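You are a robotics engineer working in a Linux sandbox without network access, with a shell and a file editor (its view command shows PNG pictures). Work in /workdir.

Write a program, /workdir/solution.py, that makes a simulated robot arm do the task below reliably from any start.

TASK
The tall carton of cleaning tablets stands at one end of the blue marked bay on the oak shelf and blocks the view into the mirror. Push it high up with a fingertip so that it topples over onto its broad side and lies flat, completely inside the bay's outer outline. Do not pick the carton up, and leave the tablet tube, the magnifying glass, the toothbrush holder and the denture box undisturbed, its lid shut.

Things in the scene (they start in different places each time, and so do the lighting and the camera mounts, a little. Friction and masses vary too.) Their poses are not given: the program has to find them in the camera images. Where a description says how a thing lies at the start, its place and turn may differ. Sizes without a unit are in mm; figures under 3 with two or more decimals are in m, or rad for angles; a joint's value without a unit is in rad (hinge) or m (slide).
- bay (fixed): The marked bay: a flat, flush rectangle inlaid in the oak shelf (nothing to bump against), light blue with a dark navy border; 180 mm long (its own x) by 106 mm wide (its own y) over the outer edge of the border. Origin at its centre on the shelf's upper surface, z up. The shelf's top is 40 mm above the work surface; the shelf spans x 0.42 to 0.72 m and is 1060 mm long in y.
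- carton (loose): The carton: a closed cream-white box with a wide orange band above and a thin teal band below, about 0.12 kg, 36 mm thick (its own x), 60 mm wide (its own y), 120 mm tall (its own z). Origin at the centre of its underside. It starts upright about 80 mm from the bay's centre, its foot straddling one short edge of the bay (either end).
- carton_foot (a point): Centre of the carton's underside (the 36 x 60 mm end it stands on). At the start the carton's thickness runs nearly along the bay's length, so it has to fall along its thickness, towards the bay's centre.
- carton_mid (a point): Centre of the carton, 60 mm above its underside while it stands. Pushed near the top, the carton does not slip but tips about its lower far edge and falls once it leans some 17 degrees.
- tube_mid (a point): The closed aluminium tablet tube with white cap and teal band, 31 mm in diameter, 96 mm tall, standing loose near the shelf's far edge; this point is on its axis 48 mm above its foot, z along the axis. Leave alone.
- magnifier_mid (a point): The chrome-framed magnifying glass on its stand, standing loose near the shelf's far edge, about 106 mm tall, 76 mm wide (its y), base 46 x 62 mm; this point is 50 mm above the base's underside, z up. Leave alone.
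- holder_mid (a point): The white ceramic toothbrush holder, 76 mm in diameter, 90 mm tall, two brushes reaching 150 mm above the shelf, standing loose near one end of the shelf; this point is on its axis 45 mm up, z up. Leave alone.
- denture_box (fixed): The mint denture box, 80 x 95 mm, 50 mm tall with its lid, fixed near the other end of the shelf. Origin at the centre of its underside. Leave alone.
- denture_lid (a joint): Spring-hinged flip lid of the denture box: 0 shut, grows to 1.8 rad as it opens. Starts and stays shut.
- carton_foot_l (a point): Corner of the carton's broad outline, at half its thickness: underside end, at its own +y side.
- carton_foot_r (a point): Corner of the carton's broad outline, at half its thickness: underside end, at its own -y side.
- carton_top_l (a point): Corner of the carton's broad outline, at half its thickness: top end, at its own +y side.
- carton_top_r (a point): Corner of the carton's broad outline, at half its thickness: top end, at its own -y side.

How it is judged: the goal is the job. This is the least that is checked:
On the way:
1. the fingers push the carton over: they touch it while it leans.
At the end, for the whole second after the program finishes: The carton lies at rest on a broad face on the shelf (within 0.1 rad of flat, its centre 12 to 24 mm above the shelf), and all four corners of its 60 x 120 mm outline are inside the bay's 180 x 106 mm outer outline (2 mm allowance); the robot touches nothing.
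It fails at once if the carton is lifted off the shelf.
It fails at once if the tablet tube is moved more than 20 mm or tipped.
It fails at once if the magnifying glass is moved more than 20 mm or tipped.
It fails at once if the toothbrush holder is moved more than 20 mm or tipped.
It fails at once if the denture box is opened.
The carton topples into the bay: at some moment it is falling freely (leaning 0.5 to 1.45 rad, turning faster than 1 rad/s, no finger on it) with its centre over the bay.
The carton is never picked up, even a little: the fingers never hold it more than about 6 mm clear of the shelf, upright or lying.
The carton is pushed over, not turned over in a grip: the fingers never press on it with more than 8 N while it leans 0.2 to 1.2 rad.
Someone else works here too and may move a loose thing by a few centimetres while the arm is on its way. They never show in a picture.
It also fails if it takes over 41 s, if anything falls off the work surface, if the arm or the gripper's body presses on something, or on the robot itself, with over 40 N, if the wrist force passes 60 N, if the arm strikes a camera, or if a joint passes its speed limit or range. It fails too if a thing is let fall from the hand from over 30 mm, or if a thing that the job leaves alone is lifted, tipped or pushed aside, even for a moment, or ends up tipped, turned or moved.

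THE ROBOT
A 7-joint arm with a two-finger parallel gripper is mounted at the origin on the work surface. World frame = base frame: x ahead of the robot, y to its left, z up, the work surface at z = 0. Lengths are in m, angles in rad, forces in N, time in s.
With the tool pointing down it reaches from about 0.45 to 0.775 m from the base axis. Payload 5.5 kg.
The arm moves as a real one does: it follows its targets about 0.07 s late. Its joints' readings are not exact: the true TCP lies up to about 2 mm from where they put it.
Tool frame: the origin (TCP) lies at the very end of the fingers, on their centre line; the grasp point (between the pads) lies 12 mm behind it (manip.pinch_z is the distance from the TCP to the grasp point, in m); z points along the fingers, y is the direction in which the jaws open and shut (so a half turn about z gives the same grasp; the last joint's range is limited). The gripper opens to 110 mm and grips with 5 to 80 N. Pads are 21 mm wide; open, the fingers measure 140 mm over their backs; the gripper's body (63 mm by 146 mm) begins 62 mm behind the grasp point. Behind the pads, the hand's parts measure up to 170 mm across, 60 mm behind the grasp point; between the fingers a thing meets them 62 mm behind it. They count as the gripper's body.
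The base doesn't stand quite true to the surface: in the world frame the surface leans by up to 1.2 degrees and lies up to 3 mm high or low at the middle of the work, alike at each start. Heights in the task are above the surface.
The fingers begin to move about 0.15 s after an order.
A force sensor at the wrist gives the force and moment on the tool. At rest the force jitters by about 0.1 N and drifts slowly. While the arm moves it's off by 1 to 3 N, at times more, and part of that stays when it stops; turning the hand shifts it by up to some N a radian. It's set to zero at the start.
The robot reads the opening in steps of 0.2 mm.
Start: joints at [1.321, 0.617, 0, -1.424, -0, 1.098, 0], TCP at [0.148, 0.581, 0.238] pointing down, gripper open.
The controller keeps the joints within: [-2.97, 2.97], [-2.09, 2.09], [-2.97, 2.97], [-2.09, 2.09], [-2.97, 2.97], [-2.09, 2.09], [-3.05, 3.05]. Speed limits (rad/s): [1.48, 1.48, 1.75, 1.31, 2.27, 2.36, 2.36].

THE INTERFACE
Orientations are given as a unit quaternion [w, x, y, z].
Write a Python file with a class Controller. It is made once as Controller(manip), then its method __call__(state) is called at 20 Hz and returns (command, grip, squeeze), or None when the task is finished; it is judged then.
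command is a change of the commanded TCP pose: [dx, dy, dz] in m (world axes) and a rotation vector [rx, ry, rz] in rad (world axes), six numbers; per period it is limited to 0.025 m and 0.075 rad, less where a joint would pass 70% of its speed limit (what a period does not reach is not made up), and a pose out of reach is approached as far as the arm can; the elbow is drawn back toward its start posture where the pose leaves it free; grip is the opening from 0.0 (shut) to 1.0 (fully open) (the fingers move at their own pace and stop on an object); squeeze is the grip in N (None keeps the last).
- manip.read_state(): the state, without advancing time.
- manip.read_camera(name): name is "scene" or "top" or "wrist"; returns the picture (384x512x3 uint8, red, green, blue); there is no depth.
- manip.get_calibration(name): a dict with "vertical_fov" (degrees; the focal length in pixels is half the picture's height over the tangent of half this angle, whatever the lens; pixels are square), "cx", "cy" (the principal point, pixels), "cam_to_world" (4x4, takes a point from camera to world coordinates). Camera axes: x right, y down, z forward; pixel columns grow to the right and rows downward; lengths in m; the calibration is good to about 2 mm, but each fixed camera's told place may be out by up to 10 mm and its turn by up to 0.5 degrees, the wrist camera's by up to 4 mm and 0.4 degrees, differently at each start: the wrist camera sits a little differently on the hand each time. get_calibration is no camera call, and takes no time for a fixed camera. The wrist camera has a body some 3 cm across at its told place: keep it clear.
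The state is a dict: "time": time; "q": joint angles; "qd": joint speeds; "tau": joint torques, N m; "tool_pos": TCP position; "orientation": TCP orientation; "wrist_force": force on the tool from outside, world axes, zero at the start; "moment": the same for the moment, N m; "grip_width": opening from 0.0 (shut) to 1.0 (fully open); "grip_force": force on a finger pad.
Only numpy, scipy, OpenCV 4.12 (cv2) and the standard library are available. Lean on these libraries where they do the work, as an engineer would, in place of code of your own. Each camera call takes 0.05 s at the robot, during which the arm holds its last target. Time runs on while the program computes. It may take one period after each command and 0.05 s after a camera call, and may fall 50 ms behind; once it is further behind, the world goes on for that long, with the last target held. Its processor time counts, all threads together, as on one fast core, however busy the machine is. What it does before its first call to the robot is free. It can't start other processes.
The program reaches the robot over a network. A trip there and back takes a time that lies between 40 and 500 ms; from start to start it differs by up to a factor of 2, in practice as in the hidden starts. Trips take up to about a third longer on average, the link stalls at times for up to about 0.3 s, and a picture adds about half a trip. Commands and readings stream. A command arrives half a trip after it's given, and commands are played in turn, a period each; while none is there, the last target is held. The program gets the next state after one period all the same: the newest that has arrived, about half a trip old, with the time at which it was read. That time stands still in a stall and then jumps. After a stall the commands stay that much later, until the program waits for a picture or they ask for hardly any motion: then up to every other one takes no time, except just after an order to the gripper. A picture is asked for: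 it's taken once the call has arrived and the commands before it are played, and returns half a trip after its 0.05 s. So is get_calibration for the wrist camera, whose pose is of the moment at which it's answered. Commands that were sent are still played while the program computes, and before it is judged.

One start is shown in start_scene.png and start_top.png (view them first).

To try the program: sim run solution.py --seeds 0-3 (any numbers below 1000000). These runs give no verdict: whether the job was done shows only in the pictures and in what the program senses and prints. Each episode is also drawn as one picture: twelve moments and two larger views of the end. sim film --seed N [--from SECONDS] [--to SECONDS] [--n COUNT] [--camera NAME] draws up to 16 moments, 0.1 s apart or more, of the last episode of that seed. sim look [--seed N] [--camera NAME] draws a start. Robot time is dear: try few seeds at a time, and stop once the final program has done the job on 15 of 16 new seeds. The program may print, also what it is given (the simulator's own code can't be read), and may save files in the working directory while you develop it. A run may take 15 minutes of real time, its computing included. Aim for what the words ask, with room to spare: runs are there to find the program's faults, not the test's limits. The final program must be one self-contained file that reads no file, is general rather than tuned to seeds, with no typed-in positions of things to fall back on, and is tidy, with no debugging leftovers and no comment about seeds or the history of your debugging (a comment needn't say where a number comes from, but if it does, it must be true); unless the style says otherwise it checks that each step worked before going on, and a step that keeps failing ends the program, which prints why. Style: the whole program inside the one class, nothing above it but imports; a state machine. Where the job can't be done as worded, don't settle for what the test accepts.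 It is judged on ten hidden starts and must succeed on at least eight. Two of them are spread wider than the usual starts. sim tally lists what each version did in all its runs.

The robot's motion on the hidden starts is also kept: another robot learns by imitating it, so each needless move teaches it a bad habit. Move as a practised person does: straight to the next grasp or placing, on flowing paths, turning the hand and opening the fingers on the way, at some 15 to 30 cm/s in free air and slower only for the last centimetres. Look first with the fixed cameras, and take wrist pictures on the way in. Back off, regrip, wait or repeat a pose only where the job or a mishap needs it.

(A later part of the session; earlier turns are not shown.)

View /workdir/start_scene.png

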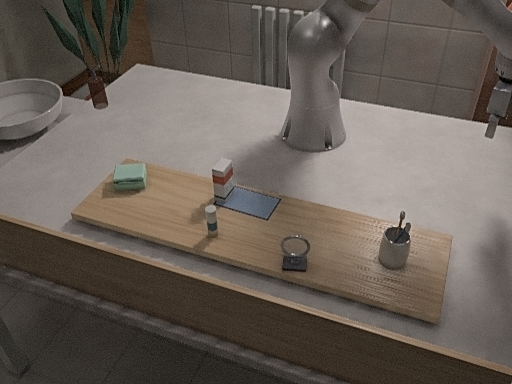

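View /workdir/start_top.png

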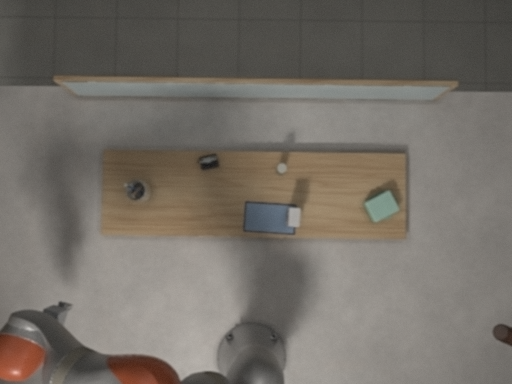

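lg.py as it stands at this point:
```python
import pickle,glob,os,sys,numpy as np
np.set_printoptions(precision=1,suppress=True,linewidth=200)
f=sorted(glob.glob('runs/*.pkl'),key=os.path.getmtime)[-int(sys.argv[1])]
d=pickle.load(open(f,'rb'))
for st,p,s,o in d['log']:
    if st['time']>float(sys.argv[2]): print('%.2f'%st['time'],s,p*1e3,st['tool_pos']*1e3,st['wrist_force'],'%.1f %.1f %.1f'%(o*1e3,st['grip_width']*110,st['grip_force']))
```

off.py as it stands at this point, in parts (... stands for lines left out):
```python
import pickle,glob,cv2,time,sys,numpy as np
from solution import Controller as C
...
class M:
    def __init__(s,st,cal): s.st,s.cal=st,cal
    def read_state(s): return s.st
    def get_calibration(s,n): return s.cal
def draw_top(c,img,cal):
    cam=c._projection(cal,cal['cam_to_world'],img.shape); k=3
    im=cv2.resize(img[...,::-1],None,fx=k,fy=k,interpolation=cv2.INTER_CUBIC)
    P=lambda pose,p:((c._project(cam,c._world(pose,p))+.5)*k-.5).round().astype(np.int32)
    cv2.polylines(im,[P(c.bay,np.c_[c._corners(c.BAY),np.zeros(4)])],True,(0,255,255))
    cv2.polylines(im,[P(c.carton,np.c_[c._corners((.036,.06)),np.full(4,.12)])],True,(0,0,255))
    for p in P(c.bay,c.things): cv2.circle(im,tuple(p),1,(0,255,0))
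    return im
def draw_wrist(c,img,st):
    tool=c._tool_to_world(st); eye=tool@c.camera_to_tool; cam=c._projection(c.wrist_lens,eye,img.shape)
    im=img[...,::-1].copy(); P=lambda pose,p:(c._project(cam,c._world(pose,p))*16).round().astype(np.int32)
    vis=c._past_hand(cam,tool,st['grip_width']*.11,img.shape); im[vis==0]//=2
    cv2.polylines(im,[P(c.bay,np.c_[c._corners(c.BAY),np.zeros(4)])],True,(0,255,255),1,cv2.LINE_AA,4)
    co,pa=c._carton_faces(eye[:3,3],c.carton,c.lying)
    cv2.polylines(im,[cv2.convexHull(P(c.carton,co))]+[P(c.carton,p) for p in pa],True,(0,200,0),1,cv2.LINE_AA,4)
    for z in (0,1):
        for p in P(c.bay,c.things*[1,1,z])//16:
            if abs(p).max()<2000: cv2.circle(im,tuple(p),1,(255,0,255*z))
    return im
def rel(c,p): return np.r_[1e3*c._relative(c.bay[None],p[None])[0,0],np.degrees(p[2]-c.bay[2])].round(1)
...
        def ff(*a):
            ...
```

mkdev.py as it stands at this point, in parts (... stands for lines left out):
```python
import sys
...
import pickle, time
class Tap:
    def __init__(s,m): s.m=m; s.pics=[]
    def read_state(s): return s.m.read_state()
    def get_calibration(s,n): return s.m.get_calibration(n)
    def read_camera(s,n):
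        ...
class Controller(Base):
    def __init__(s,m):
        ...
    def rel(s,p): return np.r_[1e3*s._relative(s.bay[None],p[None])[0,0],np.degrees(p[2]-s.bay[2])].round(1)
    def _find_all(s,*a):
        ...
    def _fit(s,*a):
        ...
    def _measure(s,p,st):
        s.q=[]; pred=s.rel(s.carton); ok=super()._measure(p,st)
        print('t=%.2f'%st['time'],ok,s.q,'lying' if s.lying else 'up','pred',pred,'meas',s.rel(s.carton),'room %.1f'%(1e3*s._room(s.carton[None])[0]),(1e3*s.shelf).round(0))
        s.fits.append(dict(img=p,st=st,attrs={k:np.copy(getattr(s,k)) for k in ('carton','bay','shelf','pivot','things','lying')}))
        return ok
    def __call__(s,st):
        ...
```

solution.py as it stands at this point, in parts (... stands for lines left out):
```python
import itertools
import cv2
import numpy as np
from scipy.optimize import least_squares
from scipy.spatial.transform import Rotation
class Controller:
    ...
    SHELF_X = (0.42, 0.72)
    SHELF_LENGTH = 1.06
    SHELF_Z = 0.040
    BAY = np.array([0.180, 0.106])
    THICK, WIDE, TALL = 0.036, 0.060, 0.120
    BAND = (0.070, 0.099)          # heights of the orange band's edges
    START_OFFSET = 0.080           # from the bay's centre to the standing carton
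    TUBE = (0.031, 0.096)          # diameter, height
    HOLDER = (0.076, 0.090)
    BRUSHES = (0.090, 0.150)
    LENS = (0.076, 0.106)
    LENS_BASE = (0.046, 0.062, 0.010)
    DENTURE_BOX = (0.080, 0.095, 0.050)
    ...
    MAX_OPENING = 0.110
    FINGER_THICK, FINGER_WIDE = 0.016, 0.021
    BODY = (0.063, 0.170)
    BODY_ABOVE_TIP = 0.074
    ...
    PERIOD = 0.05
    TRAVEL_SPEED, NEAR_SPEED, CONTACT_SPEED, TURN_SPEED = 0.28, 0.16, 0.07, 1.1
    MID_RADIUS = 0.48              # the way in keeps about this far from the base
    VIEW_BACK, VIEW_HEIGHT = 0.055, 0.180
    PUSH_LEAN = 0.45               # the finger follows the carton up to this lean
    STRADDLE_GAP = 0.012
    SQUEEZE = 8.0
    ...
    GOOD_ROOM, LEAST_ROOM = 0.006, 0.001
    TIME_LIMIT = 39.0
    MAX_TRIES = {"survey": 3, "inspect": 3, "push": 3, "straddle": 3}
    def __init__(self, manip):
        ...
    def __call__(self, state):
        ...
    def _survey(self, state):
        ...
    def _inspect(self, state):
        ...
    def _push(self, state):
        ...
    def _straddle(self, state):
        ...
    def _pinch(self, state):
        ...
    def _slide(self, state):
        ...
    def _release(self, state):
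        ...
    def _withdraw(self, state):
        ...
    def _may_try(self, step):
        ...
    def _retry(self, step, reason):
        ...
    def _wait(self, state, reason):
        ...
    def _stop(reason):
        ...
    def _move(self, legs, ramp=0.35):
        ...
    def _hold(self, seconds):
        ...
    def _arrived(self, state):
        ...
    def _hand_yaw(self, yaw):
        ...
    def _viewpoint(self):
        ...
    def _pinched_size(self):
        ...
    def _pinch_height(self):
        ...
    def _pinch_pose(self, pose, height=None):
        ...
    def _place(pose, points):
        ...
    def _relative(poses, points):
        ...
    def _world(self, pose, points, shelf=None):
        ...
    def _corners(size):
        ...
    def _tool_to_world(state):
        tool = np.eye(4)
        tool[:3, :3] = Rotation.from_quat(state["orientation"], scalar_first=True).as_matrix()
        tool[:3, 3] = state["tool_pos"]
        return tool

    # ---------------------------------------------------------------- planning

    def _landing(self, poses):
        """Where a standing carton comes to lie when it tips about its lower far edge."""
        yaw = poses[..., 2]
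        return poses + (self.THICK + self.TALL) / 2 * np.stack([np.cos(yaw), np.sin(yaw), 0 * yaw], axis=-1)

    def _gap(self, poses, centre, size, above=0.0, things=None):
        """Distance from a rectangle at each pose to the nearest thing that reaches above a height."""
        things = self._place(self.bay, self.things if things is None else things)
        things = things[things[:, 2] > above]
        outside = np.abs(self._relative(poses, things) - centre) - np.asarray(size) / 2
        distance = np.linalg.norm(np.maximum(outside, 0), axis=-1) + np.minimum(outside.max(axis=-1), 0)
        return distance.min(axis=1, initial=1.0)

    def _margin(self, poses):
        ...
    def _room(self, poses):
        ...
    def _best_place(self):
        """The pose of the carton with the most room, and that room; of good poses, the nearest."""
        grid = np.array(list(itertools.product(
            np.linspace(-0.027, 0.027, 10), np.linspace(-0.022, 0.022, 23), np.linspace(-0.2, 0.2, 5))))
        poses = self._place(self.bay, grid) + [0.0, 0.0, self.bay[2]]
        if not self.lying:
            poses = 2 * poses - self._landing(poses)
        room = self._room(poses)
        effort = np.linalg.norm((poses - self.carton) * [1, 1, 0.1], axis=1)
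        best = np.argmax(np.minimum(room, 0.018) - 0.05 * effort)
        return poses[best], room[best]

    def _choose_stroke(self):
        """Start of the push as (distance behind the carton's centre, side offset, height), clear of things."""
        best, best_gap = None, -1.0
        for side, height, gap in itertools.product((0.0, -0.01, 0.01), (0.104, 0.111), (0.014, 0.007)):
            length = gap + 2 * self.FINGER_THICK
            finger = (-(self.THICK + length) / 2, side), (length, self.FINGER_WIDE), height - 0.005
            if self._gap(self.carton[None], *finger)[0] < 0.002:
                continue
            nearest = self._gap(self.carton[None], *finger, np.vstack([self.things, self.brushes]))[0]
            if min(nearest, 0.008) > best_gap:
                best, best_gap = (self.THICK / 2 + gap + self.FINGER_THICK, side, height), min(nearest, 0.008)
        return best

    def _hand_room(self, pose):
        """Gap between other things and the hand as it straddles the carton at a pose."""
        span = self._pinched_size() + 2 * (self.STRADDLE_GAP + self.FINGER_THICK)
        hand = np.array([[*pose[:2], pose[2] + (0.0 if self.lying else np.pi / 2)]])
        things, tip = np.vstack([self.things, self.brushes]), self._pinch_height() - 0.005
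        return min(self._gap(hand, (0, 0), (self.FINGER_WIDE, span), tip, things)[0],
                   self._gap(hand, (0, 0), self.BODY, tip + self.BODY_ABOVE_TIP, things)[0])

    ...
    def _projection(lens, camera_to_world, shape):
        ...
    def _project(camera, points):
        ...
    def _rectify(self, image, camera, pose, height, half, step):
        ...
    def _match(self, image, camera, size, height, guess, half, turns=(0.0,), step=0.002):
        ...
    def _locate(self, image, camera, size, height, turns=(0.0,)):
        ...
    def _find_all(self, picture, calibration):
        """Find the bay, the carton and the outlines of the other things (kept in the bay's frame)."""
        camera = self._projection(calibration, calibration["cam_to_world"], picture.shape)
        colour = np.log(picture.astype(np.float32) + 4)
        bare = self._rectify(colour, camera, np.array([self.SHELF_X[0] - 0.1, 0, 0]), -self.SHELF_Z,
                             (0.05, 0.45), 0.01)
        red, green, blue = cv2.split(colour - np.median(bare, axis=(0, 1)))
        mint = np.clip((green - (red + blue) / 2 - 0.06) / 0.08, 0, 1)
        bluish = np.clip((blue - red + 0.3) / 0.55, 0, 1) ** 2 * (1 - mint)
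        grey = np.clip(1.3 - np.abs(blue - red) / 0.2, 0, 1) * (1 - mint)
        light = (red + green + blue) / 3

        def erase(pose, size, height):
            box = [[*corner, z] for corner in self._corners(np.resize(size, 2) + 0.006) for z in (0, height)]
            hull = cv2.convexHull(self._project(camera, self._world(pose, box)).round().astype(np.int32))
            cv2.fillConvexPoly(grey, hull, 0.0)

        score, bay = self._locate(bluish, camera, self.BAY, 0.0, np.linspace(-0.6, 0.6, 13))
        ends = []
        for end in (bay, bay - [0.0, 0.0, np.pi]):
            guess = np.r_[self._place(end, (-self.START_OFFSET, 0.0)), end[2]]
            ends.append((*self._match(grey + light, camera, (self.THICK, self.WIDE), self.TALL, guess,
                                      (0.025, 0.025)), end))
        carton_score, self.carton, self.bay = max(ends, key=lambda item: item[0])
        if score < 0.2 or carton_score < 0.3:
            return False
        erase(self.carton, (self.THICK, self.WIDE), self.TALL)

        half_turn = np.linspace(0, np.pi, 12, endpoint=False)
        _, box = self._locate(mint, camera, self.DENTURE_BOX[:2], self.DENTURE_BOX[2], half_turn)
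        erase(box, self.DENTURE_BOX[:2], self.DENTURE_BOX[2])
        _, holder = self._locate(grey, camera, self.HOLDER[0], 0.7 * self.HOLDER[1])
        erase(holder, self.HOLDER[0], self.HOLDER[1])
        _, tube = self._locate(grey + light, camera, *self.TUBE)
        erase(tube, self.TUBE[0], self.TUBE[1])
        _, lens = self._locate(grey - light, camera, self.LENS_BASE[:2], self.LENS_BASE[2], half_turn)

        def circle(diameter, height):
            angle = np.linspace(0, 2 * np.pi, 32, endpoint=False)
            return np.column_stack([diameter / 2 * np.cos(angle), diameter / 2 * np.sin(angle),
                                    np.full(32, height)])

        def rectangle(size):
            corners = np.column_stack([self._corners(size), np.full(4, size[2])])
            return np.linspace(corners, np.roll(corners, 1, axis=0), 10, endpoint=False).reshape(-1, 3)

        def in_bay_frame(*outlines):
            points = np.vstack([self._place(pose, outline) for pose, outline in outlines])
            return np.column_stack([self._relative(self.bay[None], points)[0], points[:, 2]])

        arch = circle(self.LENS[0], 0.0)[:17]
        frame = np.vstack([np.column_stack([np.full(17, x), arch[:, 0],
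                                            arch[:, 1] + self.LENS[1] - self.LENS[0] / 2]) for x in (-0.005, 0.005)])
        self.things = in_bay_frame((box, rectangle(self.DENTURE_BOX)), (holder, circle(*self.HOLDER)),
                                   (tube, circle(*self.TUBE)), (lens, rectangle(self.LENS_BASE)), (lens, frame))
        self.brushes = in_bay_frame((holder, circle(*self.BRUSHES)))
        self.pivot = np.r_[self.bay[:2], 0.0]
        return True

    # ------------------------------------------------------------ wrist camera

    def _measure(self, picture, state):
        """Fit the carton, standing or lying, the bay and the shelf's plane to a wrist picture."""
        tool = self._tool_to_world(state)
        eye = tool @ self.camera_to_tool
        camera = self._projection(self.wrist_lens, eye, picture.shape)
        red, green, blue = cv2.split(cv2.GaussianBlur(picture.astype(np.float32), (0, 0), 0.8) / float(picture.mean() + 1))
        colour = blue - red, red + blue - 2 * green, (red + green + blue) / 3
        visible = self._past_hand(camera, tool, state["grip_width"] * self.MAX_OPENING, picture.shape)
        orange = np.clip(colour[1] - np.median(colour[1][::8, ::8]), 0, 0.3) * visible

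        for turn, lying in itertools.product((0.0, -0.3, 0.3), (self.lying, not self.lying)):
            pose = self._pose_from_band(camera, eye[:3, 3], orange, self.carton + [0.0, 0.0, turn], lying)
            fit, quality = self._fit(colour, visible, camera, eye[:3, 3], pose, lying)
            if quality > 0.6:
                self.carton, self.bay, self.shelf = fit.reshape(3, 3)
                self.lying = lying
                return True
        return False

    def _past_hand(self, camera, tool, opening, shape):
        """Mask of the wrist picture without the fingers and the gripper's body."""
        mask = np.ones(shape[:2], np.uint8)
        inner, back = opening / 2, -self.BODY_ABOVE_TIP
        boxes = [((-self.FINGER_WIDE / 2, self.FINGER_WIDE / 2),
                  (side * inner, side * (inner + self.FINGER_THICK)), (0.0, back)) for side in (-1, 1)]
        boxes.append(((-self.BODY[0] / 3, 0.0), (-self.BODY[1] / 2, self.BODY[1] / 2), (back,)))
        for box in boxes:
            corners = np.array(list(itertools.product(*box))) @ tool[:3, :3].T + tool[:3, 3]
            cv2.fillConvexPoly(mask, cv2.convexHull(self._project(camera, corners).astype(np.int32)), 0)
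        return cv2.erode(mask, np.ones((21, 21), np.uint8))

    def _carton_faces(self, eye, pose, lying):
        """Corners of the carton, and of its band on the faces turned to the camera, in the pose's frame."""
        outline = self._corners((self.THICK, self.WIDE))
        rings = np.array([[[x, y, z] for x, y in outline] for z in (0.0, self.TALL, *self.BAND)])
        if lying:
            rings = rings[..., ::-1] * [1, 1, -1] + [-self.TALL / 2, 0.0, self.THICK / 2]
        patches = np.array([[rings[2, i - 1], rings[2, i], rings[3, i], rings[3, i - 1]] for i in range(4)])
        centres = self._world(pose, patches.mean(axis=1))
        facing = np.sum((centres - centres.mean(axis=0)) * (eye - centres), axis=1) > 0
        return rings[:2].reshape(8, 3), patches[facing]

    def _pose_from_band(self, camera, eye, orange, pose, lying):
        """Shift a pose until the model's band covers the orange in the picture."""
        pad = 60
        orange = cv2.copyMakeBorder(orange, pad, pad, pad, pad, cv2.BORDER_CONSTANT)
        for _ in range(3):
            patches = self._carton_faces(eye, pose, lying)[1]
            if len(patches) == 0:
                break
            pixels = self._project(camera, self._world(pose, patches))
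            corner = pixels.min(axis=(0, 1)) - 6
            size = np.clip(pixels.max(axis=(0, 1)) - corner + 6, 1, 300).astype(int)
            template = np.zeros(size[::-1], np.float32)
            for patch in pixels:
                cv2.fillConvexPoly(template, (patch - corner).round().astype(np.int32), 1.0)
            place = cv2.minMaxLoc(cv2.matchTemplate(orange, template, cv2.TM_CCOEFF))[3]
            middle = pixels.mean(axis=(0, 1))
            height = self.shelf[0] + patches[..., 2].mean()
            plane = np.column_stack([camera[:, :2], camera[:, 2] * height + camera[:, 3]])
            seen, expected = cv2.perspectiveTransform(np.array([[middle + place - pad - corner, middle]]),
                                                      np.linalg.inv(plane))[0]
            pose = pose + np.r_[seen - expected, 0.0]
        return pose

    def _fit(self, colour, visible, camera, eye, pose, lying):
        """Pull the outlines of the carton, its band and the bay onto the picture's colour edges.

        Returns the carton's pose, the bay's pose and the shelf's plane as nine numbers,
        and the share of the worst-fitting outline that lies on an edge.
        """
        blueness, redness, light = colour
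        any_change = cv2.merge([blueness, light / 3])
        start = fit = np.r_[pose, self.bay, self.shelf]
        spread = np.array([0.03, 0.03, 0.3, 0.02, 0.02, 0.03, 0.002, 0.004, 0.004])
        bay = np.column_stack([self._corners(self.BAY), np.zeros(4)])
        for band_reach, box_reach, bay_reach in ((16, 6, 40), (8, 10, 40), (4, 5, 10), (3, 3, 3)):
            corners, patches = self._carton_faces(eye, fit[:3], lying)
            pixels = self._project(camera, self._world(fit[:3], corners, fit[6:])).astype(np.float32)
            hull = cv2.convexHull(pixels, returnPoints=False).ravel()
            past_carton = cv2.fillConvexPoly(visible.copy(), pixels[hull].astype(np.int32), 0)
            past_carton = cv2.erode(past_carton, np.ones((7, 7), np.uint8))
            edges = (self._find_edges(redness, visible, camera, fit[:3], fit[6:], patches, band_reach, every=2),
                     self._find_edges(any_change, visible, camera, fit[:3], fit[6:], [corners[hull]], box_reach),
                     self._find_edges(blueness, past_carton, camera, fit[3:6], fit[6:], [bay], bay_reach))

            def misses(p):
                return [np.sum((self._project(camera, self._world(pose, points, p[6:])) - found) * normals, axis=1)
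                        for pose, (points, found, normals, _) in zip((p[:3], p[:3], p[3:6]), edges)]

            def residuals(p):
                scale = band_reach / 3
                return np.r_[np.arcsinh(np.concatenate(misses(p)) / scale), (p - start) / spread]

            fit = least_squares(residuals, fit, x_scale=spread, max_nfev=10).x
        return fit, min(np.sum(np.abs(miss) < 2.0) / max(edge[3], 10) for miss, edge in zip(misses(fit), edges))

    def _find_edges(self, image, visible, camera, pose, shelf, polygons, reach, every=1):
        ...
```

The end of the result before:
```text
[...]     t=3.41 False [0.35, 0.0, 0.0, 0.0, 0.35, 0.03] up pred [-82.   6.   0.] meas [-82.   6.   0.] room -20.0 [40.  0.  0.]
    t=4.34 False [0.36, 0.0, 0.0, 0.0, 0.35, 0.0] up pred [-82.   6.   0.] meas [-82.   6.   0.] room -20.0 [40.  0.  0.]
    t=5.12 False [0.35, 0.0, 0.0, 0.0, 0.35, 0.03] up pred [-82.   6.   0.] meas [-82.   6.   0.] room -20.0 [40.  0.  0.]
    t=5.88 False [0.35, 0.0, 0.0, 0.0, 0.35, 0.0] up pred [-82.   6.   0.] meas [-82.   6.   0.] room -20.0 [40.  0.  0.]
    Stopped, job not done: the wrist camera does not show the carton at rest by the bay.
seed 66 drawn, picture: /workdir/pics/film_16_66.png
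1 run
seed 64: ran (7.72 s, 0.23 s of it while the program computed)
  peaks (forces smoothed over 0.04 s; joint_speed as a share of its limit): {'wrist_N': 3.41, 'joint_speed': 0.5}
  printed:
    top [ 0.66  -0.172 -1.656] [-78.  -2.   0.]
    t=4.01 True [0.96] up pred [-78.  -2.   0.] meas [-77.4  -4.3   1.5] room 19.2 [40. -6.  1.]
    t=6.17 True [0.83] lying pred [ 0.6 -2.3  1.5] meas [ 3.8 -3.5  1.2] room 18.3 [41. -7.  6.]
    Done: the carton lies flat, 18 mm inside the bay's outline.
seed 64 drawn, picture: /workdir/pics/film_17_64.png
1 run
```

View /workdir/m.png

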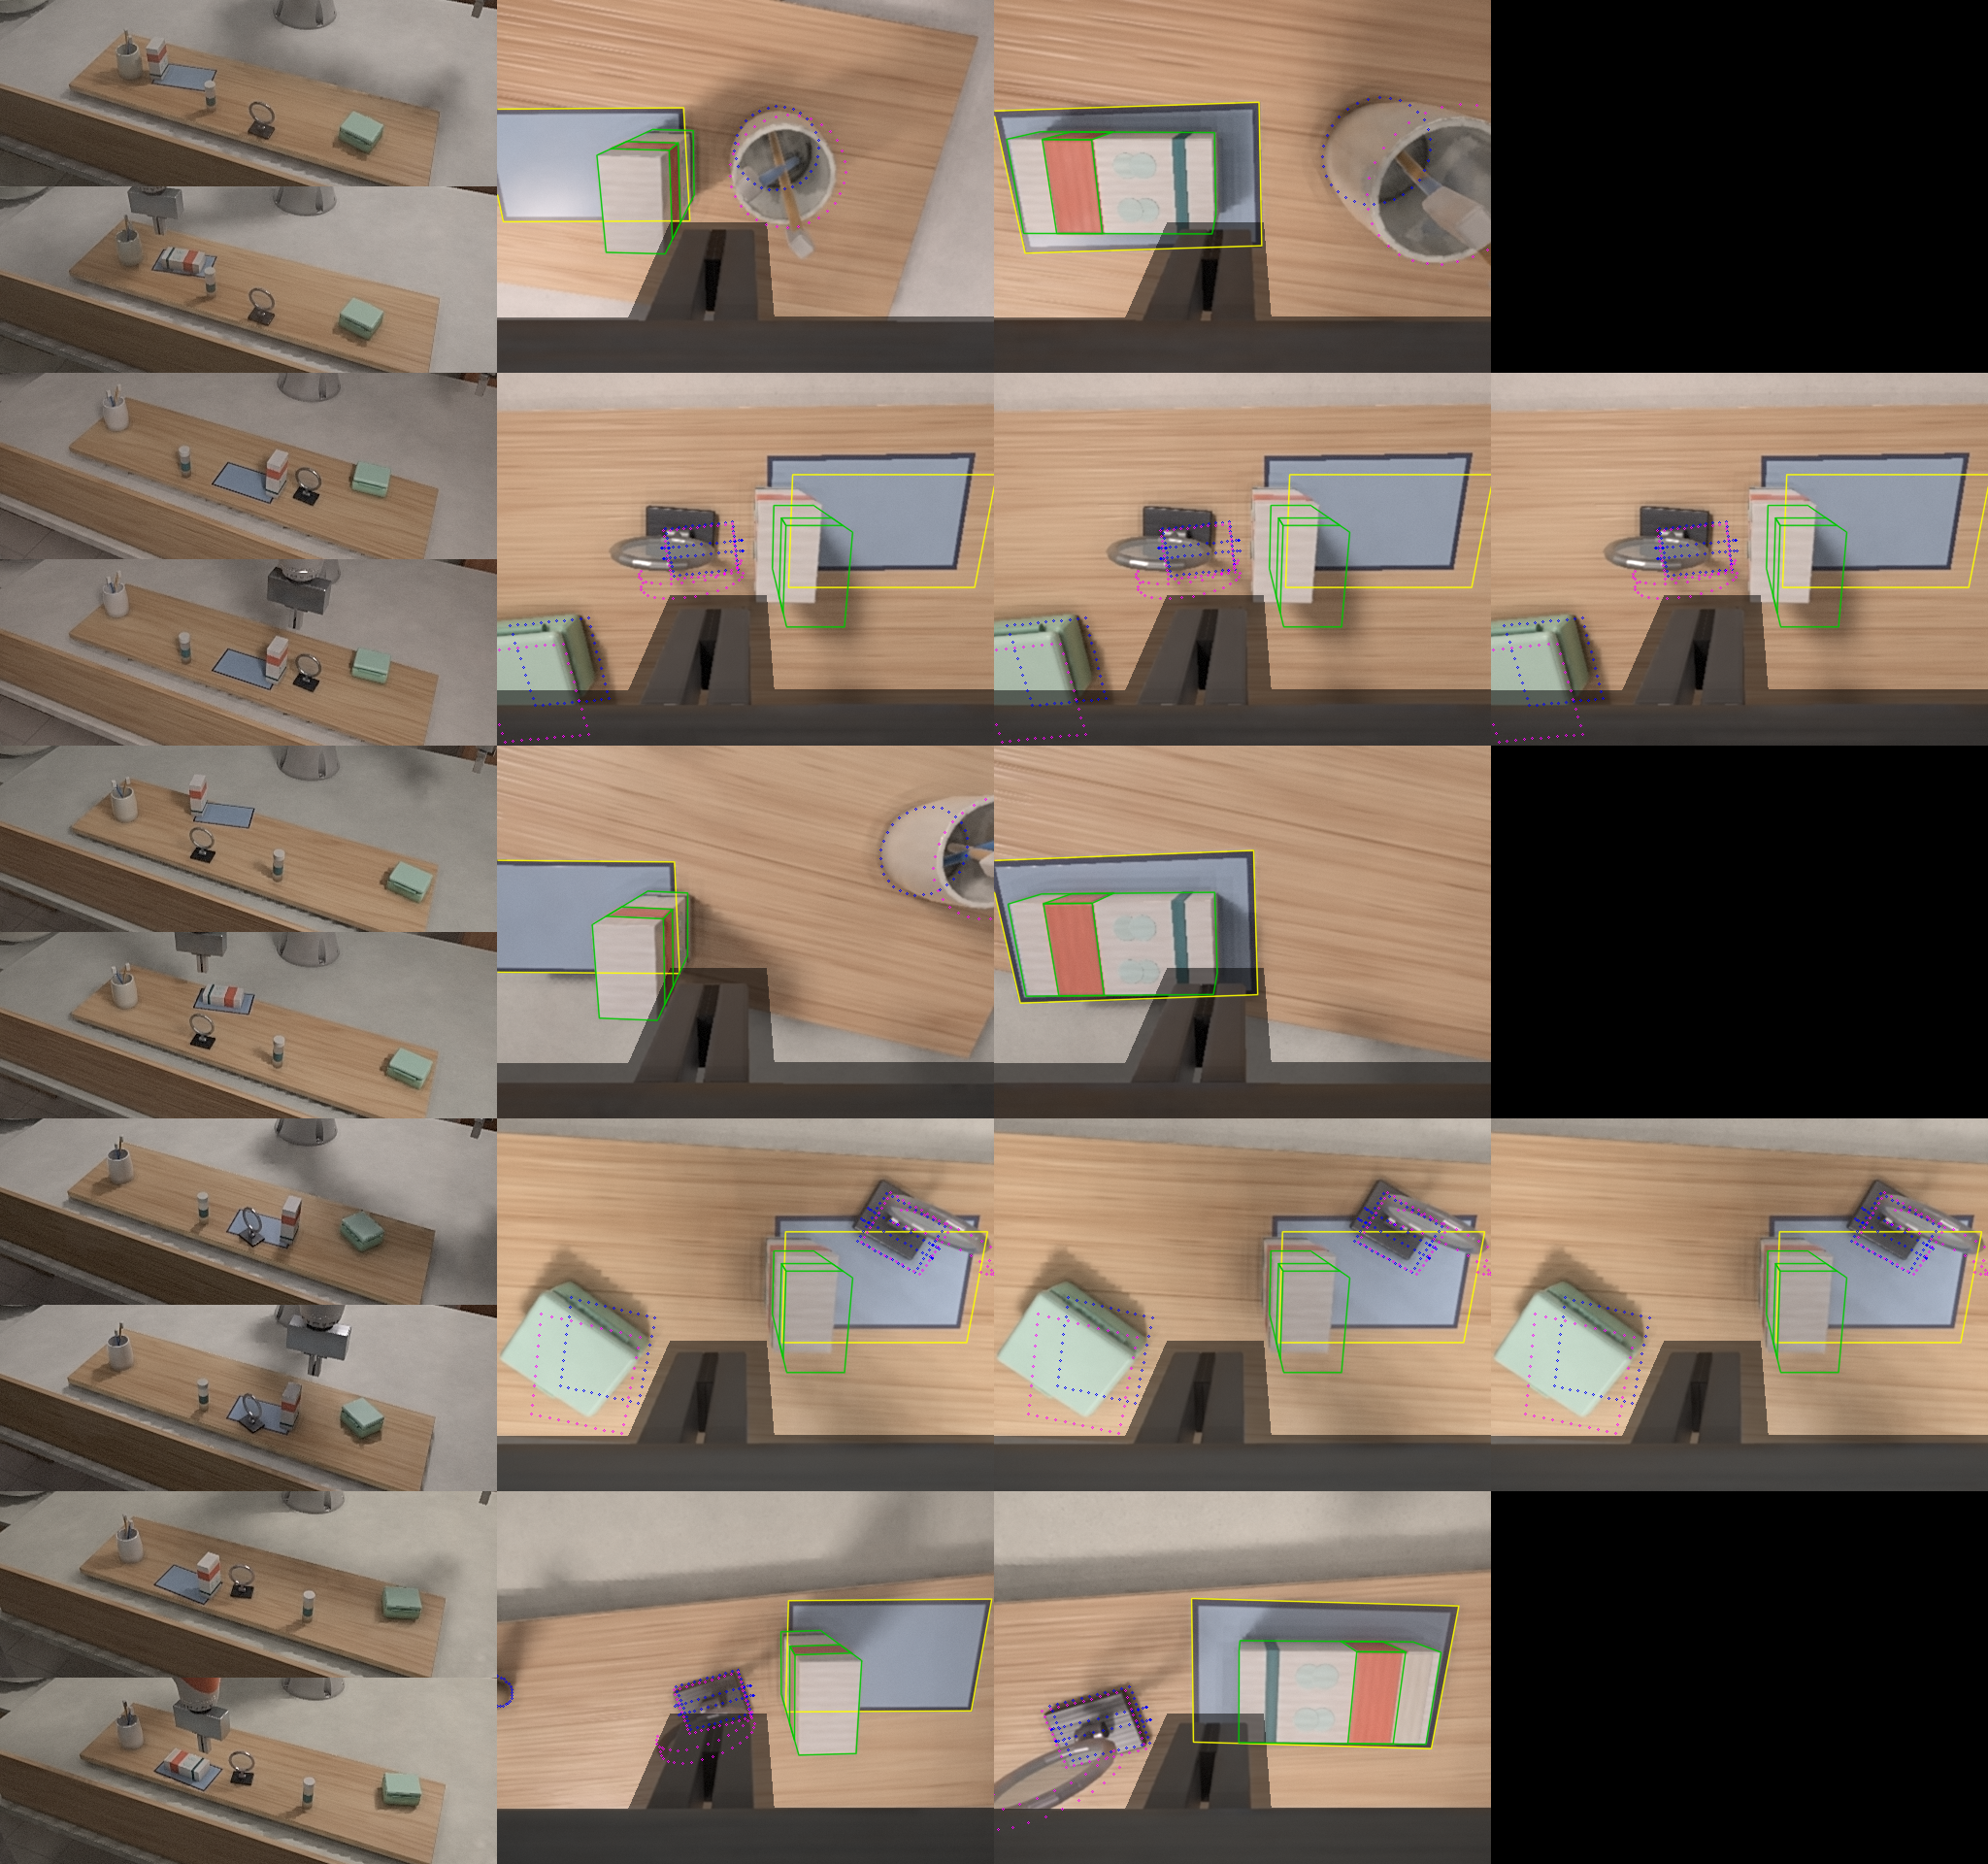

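```bash
cd /workdir; cat > grid.txt <<'E'
    def _inspect(s,st):
        if not hasattr(s,'views'):
            s.views=[(-.055+a,b) for b,row in ((0,(0,.055)),(.05,(.055,0,-.055)),(0,(-.055,)),(-.05,(-.055,0,.055)),(0,(.028,))) for a in row][1:]
            s.c0=s.carton.copy()
        s.manip.read_camera('wrist')
        if not s.views: return 'finished'
        a,b=s.views.pop(0)
        s._move([(np.r_[s._world(s.c0,(a,b,.18)),s.target[3]],.2)])
        return 'inspect'
E
python3 mkdev.py grid.txt; cp dev.py gridrun.py; sim run gridrun.py --seeds 46;  sim run gridrun.py --seeds 53
python3 - <<'E'
s=open('solution.py').read()
i=s.index("    def _measure("); j=s.index("    def _past_hand(")
s=s[:i]+'''    def _measure(self, picture, state):
        """Fit the carton, standing or lying, the bay and the shelf's plane to a wrist picture."""
        tool = self._tool_to_world(state)
        mount = tool @ self.camera_to_tool
        camera, eye = self._projection(self.wrist_lens, mount, picture.shape), mount[:3, 3]
        visible = self._past_hand(camera, tool, state["grip_width"] * self.MAX_OPENING, picture.shape)
        red, green, blue = cv2.split(cv2.GaussianBlur(picture.astype(np.float32), (0, 0), 0.8)
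                                     / float(picture.mean() + 1))
        colour = blueness, redness, light = blue - red, red + blue - 2 * green, (red + green + blue) / 3

        # Tints are taken relative to the oak, which fills much of every picture.
        cool, pink = blueness / (light + 0.05), redness / (light + 0.05)
        cool, pink = cool - np.percentile(cool[::8, ::8], 25), pink - np.median(pink[::8, ::8])
        orange = np.clip(pink / 0.3, 0, 1) * (cool < 0.2)
        cream = np.interp(cool, (0.05, 0.25, 0.45, 0.6), (0, 1, 1, 0)) * (pink > -0.15)
        likeness = cv2.merge([np.maximum(cream, orange) - 0.5, orange.astype(float)]) * visible[..., None]

        for turn, lying in itertools.product((0.0, -0.3, 0.3), (self.lying, not self.lying)):
            pose = self.carton + [0.0, 0.0, turn]
            if lying != self.lying:
                pose = self._landing(pose, 1 if lying else -1)
            pose = self._rough_pose(likeness.astype(np.float32), camera, eye, pose, lying)
            fit, quality = self._fit(colour, visible, camera, eye, pose, lying)
            if quality > 0.6:
                self.carton, self.bay, self.shelf = fit.reshape(3, 3)
                self.lying = lying
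                self._note_intruders(cv2.merge([cool, pink, light]), visible, camera, eye)
                return True
        return False

    def _note_intruders(self, tints, visible, camera, eye):
        """Count as a thing whatever hides the bay's blue and is neither the carton nor a known thing."""
        free = visible.copy()
        solids = [self._world(self.carton, self._carton_faces(eye, self.carton, self.lying)[0])]
        solids += [self._world(self.bay, np.vstack([thing, thing * [1, 1, 0]])) for thing in self.things]
        for solid in solids:
            if np.linalg.norm(solid.mean(axis=0)[:2] - eye[:2]) < 0.35:
                cv2.fillConvexPoly(free, cv2.convexHull(self._project(camera, solid).astype(np.int32)), 0)
        step = 0.002
        free, tints = (self._rectify(image, camera, self.bay, 0.0, self.BAY / 2 - 0.007, step)
                       for image in (cv2.erode(free, np.ones((13, 13), np.uint8)), tints))
        if np.count_nonzero(free) < 100:
            return
        cool, pink, light = cv2.split(tints - np.median(tints[free > 0], axis=0))
        odd = (free > 0) & (light < 0.05) & ((cool < -0.15) | (np.abs(pink) > 0.15))    # glare is brighter
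        cells = cv2.findNonZero(cv2.morphologyEx(odd.astype(np.uint8), cv2.MORPH_OPEN, np.ones((3, 3))))
        if cells is not None:
            print("Something has been put on the bay since the first look.")
            points = (cells[:, 0] - np.array(odd.shape[::-1]) // 2) * step
            self.things.append(np.column_stack([points, np.full(len(points), self.LENS[1])]))

'''+s[j:]
i=s.index("    def _pose_from_band("); j=s.index("    def _fit(")
s=s[:i]+'''    def _rough_pose(self, likeness, camera, eye, pose, lying):
        """Shift a pose until a drawing of the carton and its band best covers their colours in the picture."""
        for reach in (140, 30, 10):
            corners, patches = self._carton_faces(eye, pose, lying)
            outline = self._project(camera, self._world(pose, corners))
            origin = np.floor(outline.min(axis=0)) - 8
            size = np.clip(outline.max(axis=0) - origin + 8, 1, 600).astype(int)
            body, band = np.zeros((2, *size[::-1]), np.float32)
            cv2.fillConvexPoly(body, cv2.convexHull((outline - origin).round().astype(np.int32)), 1.0)
            for patch in self._project(camera, self._world(pose, patches)):
                cv2.fillConvexPoly(band, (patch - origin).round().astype(np.int32), 1.0)
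            rim = cv2.dilate(body, np.ones((17, 17))) - body
            template = cv2.merge([body - rim * (body.sum() / (rim.sum() + 1)), 2 * band])
            window = cv2.warpAffine(likeness, np.column_stack([np.eye(2), reach - origin]), tuple(size + 2 * reach))
            shift = np.array(cv2.minMaxLoc(cv2.matchTemplate(window, template, cv2.TM_CCORR))[3]) - reach
            height = self.shelf[0] + 0.75 * corners[:, 2].max()
            plane = np.column_stack([camera[:, :2], camera[:, 2] * height + camera[:, 3]])
            seen, drawn = cv2.perspectiveTransform(outline.mean(axis=0) + np.array([[shift, (0, 0)]]),
                                                   np.linalg.inv(plane))[0]
            pose = pose + np.r_[seen - drawn, 0.0]
        return pose

'''+s[j:]
s=s.replace("""        return fit, min(np.sum(np.abs(miss) < 2.0) / max(edge[3], 10) for miss, edge in zip(misses(fit), edges))
""","""        hits = [np.sum(np.abs(miss) < 2.0) for miss in misses(fit)]
        in_view = [edge[3] for edge in edges]
        return fit, min(sum(hits[:2]) / max(sum(in_view[:2]), 30), hits[2] / max(in_view[2], 20))
""").replace("and the share of the worst-fitting outline that lies on an edge.","and the share that lies on an edge, of the carton or of the bay, whichever is less.")
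s=s.replace('''    def _landing(self, poses):
        """Where a standing carton comes to lie when it tips about its lower far edge."""
        yaw = poses[..., 2]
        return poses + (self.THICK + self.TALL) / 2 * np.stack([np.cos(yaw), np.sin(yaw), 0 * yaw], axis=-1)
''','''    def _landing(self, poses, sense=1):
        """Where a standing carton comes to lie when it tips about its lower far edge (or the reverse)."""
        yaw = poses[..., 2]
        ahead = np.stack([np.cos(yaw), np.sin(yaw), np.zeros_like(yaw)], axis=-1)
        return poses + sense * (self.THICK + self.TALL) / 2 * ahead
''').replace("poses = 2 * poses - self._landing(poses)","poses = self._landing(poses, -1)")
s=s.replace('''above=0.0, things=None):''','''above=0.0, brushes=False):''')
s=s.replace('''        things = self._place(self.bay, self.things if things is None else things)
''','''        things = self._place(self.bay, np.vstack(self.things + [self.brushes] if brushes else self.things))
''')
s=s.replace("*finger, np.vstack([self.things, self.brushes]))[0]","*finger, brushes=True)[0]")
s=s.replace("things, tip = np.vstack([self.things, self.brushes]), self._pinch_height() - 0.005","tip = self._pinch_height() - 0.005")
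s=s.replace("span), tip, things)[0]","span), tip, brushes=True)[0]").replace("self.BODY_ABOVE_TIP, things)[0]","self.BODY_ABOVE_TIP, brushes=True)[0]")
s=s.replace('''        def in_bay_frame(*outlines):
            points = np.vstack([self._place(pose, outline) for pose, outline in outlines])
''','''        def in_bay_frame(pose, outline):
            points = self._place(pose, outline)
''')
s=s.replace('''        self.things = in_bay_frame((box, rectangle(self.DENTURE_BOX)), (holder, circle(*self.HOLDER)),
                                   (tube, circle(*self.TUBE)), (lens, rectangle(self.LENS_BASE)), (lens, frame))
        self.brushes = in_bay_frame((holder, circle(*self.BRUSHES)))
''','''        self.things = [in_bay_frame(box, rectangle(self.DENTURE_BOX)),
                       in_bay_frame(holder, circle(*self.HOLDER)),
                       in_bay_frame(tube, circle(*self.TUBE)),
                       in_bay_frame(lens, np.vstack([rectangle(self.LENS_BASE), frame]))]
        self.brushes = in_bay_frame(holder, circle(*self.BRUSHES))
''')
open('solution.py','w').write(s)
E
sed -i 's/P(c.bay,c.things)/P(c.bay,np.vstack(c.things))/; s/c.things\*\[1,1,z\]/np.vstack(c.things)*[1,1,z]/' off.py
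sed -i "s/attrs={k:np.copy(getattr(s,k))/attrs={k:__import__('copy').deepcopy(getattr(s,k))/" mkdev.py
cat > t8.py <<'E'
from off import *
import os
rng=np.random.default_rng(0); ims=[]; N=int(sys.argv[1]); bad=0; tot=0; ts=[]; QS=[]
for f in sorted(glob.glob('runs/*.pkl'),key=os.path.getmtime):
    d=pickle.load(open(f,'rb')); top=[p for p in d['pics'] if p['name']=='top'][0]
    W=[p for p in d['pics'] if p['name']=='wrist']
    if len(d['fits'])==4 and not d['fits'][-1]['attrs']['lying']: W=W[:1]
    for k,p in enumerate(W):
        res=[]
        for n in range(N):
            c=C(M(d['first'],d['lens'])); c._find_all(top['img'],top['cal'])
            if d['fits'] and k>0: 
                a=d['fits'][k]['attrs']; c.carton=a['carton'].copy(); c.lying=bool(a['lying']); c.bay=a['bay'].copy()
            if n: 
                a=rng.uniform(0,7); c.carton=c.carton+[.04*np.cos(a),.04*np.sin(a),rng.uniform(-.25,.25)]
            q=[]
            def ff(*a):
                r=C._fit(c,*a); q.append(round(float(r[1]),2)); return r
            c._fit=ff
            t=time.process_time(); ok=c._measure(p['img'],p['state']); ts.append(time.process_time()-t)
            res.append((ok,c.lying,rel(c,c.carton),q))
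            if n==0: 
                print(f[-9:],k,ok,c.lying,rel(c,c.carton),q,(c.shelf*1e3).round(0)); im=draw_wrist(c,p['img'],p['state'])[:340]; cv2.putText(im,f[-9:-4]+' %d'%k,(5,20),0,.7,(0,0,0)); ims.append(cv2.resize(im,None,fx=.55,fy=.55,interpolation=cv2.INTER_AREA))
            else:
                tot+=1
                if not ok or c.lying!=res[0][1] or abs(res[-1][2]-res[0][2]).max()>2.5: bad+=1; print('     DIFF',res[-1])
print(bad,tot,np.median(ts),max(ts))
ims+=[ims[0]*0]*(-len(ims)%7)
cv2.imwrite('m.png',np.vstack([np.hstack(ims[i:i+7]) for i in range(0,len(ims),7)]))
E
OMP_NUM_THREADS=1 python3 t8.py 5
```

View /workdir/m.png

```text
seed 46: ran (12.57 s, 0.07 s of it while the program computed)
  peaks (forces smoothed over 0.04 s; joint_speed as a share of its limit): {'wrist_N': 2.49, 'joint_speed': 0.53}
  printed:
    top [0.59  0.011 1.626] [-72.  -6.   0.]
seed 46 drawn, picture: /workdir/pics/film_18_46.png
1 run
seed 53: ran (11.37 s, 0.07 s of it while the program computed)
  peaks (forces smoothed over 0.04 s; joint_speed as a share of its limit): {'wrist_N': 7.53, 'joint_speed': 0.41}
  printed:
    top [ 0.496 -0.133 -1.356] [-88.   2.   0.]
seed 53 drawn, picture: /workdir/pics/film_19_53.png
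1 run
27304.pkl 0 True False [-78.1  -1.7  -2.4] [0.98] [37. -2.  5.]
27304.pkl 1 True True [ 0.6 -5.2 -2.4] [0.99] [37. -2.  2.]
     DIFF (True, True, array([ 1.3, -2.4, -6.5]), [0.83])
     DIFF (True, True, array([ 1.1, -2.8, -6. ]), [0.8])
27773.pkl 0 True False [-84.    5.4   2.7] [0.92] [42. -6.  2.]
27773.pkl 1 True True [-3.8  8.4  2.5] [0.99] [43. -3.  3.]
28074.pkl 0 True False [-86.1  -0.7  -3.6] [0.89] [40. -7.  0.]
28074.pkl 1 True True [-6.7 -6.2 -3.8] [0.99] [41. -2.  2.]
28419.pkl 0 True False [-74.    1.8  -1.2] [0.88] [44.  0.  6.]
28419.pkl 1 True True [ 5.2 -0.2 -1.6] [0.99] [45.  2. -1.]
     DIFF (True, True, array([ 5.5,  5.4, -1.8]), [0.84])
32957.pkl 0 True False [-76.1  -1.8  -1. ] [0.9] [ 40. -11.  -0.]
32957.pkl 1 True True [ 4.4 -2.8 -1.1] [0.98] [41. -5.  0.]
56483.pkl 0 True False [-83.4   0.3  -3.6] [0.9] [39. -7. -3.]
56483.pkl 1 True False [-99.3 -13.9   0.2] [0.99] [39. -5. -2.]
56483.pkl 2 True True [-18.2 -14.1  -0.4] [0.92] [40. -3.  2.]
64988.pkl 0 True False [-80.5   1.4  -3.1] [0.96] [40. -5.  1.]
64988.pkl 1 True False [-84.3 -18.3   0.9] [0.98] [40. -3.  2.]
64988.pkl 2 True True [ -2.3 -16.9   0.7] [0.82] [41. -1.  0.]
13763.pkl 0 True False [-78.3  -3.7  -2. ] [1.0] [43. -5. -1.]
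13763.pkl 1 True True [ 2.6 -5.7 -2.1] [0.92] [43. 11.  5.]
22288.pkl 0 True False [-84.2  -3.8  -1.6] [0.72] [39. -8. -2.]
30020.pkl 0 True False [-81.5   3.9  -2.2] [0.84] [44.  2.  5.]
30020.pkl 1 True True [-1.8  2.5 -1.6] [0.88] [45. -3.  2.]
37511.pkl 0 True False [-80.    4.4  -0.4] [0.69] [ 38. -12.   1.]
42883.pkl 0 True False [-77.4  -4.3   1.5] [0.96] [40. -6.  1.]
42883.pkl 1 True True [ 3.4 -3.6  1.3] [0.95] [41.  1.  4.]
31153.pkl 0 True False [-75.1  -4.8   2.5] [0.99] [41. -4.  2.]
31153.pkl 1 False False [-72.  -6.   0.] [0.41, 0.37, 0.42, 0.18, 0.41, 0.36] [40.  0.  0.]
     DIFF (False, False, array([-39.3,  17. ,  -9. ]), [0.43, 0.35, 0.52, 0.25, 0.41, 0.37])
     DIFF (False, False, array([-111.9,   -3.6,   -8.7]), [0.42, 0.34, 0.53, 0.26, 0.41, 0.37])
     DIFF (False, False, array([-102. ,   20.5,    2.9]), [0.41, 0.37, 0.42, 0.35, 0.41, 0.36])
     DIFF (False, False, array([-56.5, -42.9, -12.3]), [0.43, 0.37, 0.43, 0.27, 0.42, 0.37])
31153.pkl 2 True False [-75.1  -4.9   2.3] [1.0] [41. -2. -0.]
31153.pkl 3 True False [-75.6  -5.2   2.3] [0.98] [42. -4. -2.]
31153.pkl 4 True False [-75.2  -5.2   2.3] [0.96] [42. -4. -3.]
31153.pkl 5 True False [-75.   -4.6   2.4] [0.91] [41. -2.  4.]
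31153.pkl 6 True False [-75.   -5.1   2.8] [0.93] [41. -4. -1.]
31153.pkl 7 True False [-74.6  -4.8   2.5] [1.0] [39.  0. -1.]
     DIFF (False, False, array([-56.4, -42.8,   9.6]), [0.37, 0.48, 0.38, 0.39, 0.26, 0.19])
     DIFF (False, False, array([-48.8, -38.6,   8.1]), [0.37, 0.47, 0.38, 0.34, 0.28, 0.21])
31153.pkl 8 False False [-72.  -6.   0.] [0.2, 0.42, 0.4, 0.42, 0.16, 0.17] [40.  0.  0.]
     DIFF (False, False, array([-79.8, -45.2, -11.8]), [0.39, 0.36, 0.21, 0.35, 0.18, 0.43])
     DIFF (False, False, array([-111.3,  -13.6,    8.3]), [0.2, 0.42, 0.05, 0.43, 0.35, 0.38])
     DIFF (False, False, array([-99.1, -35.4,  -5.1]), [0.21, 0.43, 0.22, 0.35, 0.29, 0.23])
     DIFF (False, False, array([-99.6, -34.9,  -7.9]), [0.06, 0.37, 0.21, 0.37, 0.3, 0.43])
31153.pkl 9 True False [-76.   -5.    2.1] [0.98] [40. -6.  1.]
     DIFF (False, False, array([-108.1,  -23.2,   10.1]), [0.59, 0.37, 0.6, 0.34, 0.51, 0.26])
38047.pkl 0 False False [-88.   2.   0.] [0.49, 0.34, 0.3, 0.33, 0.4, 0.17] [40.  0.  0.]
     DIFF (False, False, array([-115.5,   31.1,    5.8]), [0.32, 0.38, 0.3, 0.34, 0.33, 0.24])
     DIFF (False, False, array([-60.7,  31.3,  13.8]), [0.4, 0.32, 0.39, 0.34, 0.3, 0.15])
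     DIFF (False, False, array([-65.7,  35.2,  -2.2]), [0.4, 0.38, 0.31, 0.34, 0.4, 0.32])
     DIFF (False, False, array([-102.1,   39.4,   13.6]), [0.3, 0.32, 0.32, 0.38, 0.3, 0.14])
38047.pkl 1 False False [-88.   2.   0.] [0.56, 0.29, 0.52, 0.29, 0.56, 0.31] [40.  0.  0.]
     DIFF (False, False, array([-81.3, -37.4,   7.3]), [0.56, 0.29, 0.57, 0.3, 0.56, 0.31])
     DIFF (False, False, array([-84. ,  41.8,  -0.7]), [0.56, 0.37, 0.55, 0.36, 0.57, 0.24])
     DIFF (False, False, array([-70.5,  38. ,   5.8]), [0.57, 0.37, 0.55, 0.3, 0.56, 0.19])
     DIFF (False, False, array([-126.5,   -8.7,    7.7]), [0.56, 0.29, 0.55, 0.3, 0.53, 0.2])
38047.pkl 2 True False [-85.4   2.3   1.5] [0.96] [40. -0.  0.]
38047.pkl 3 False False [-88.   2.   0.] [0.58, 0.38, 0.58, 0.38, 0.59, 0.32] [40.  0.  0.]
     DIFF (False, False, array([-112. ,   34. ,   12.4]), [0.58, 0.3, 0.57, 0.38, 0.47, 0.11])
     DIFF (True, False, array([-83.4,   2.2,   3.9]), [0.58, 0.38, 0.58, 0.38, 0.7])
     DIFF (True, False, array([-83.2,   2.1,   4.3]), [0.58, 0.39, 0.58, 0.35, 0.65])
     DIFF (False, False, array([-90.7,  41.9,   6.1]), [0.59, 0.39, 0.58, 0.38, 0.59, 0.12])
38047.pkl 4 True False [-84.6   2.4   2.6] [0.79] [41. -3. -1.]
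38047.pkl 5 True False [-84.8   2.1   2. ] [0.71] [41. -6.  1.]
     DIFF (False, False, array([-124. ,   19.5,   10.4]), [0.02, 0.32, 0.11, 0.32, 0.08, 0.14])
38047.pkl 6 True False [-84.9  10.7   1.3] [0.64] [42. -8. -3.]
     DIFF (True, False, array([-84.4,   2.5,   1.7]), [0.91])
38047.pkl 7 False False [-88.   2.   0.] [0.48, 0.37, 0.45, 0.17, 0.48, 0.38] [40.  0.  0.]
     DIFF (False, False, array([-117.2,  -25.4,   -4.9]), [0.45, 0.37, 0.45, 0.2, 0.46, 0.37])
     DIFF (False, False, array([-92.3,  41.8,  -8.6]), [0.47, 0.37, 0.45, 0.18, 0.47, 0.37])
     DIFF (True, False, array([-83.2,   2.6,   1.8]), [0.46, 0.29, 0.45, 0.21, 0.62])
     DIFF (False, False, array([-120.,   26.,   11.]), [0.46, 0.37, 0.46, 0.37, 0.25, 0.17])
38047.pkl 8 False False [-88.   2.   0.] [0.6, 0.39, 0.42, 0.39, 0.6, 0.27] [40.  0.  0.]
     DIFF (False, False, array([-54.9,  24.5,   1.6]), [0.6, 0.39, 0.33, 0.39, 0.6, 0.26])
     DIFF (False, False, array([-127. ,   11.1,    1.7]), [0.6, 0.39, 0.42, 0.39, 0.6, 0.25])
     DIFF (False, False, array([-82.8,  41.7,   6.1]), [0.6, 0.3, 0.42, 0.39, 0.6, 0.22])
     DIFF (False, False, array([-48.2,   5.6,   4.2]), [0.6, 0.39, 0.34, 0.39, 0.6, 0.24])
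38047.pkl 9 True False [-85.    2.3   1.8] [0.71] [41. -2. -0.]
36 176 0.08282656649999964 0.686900933000004
```

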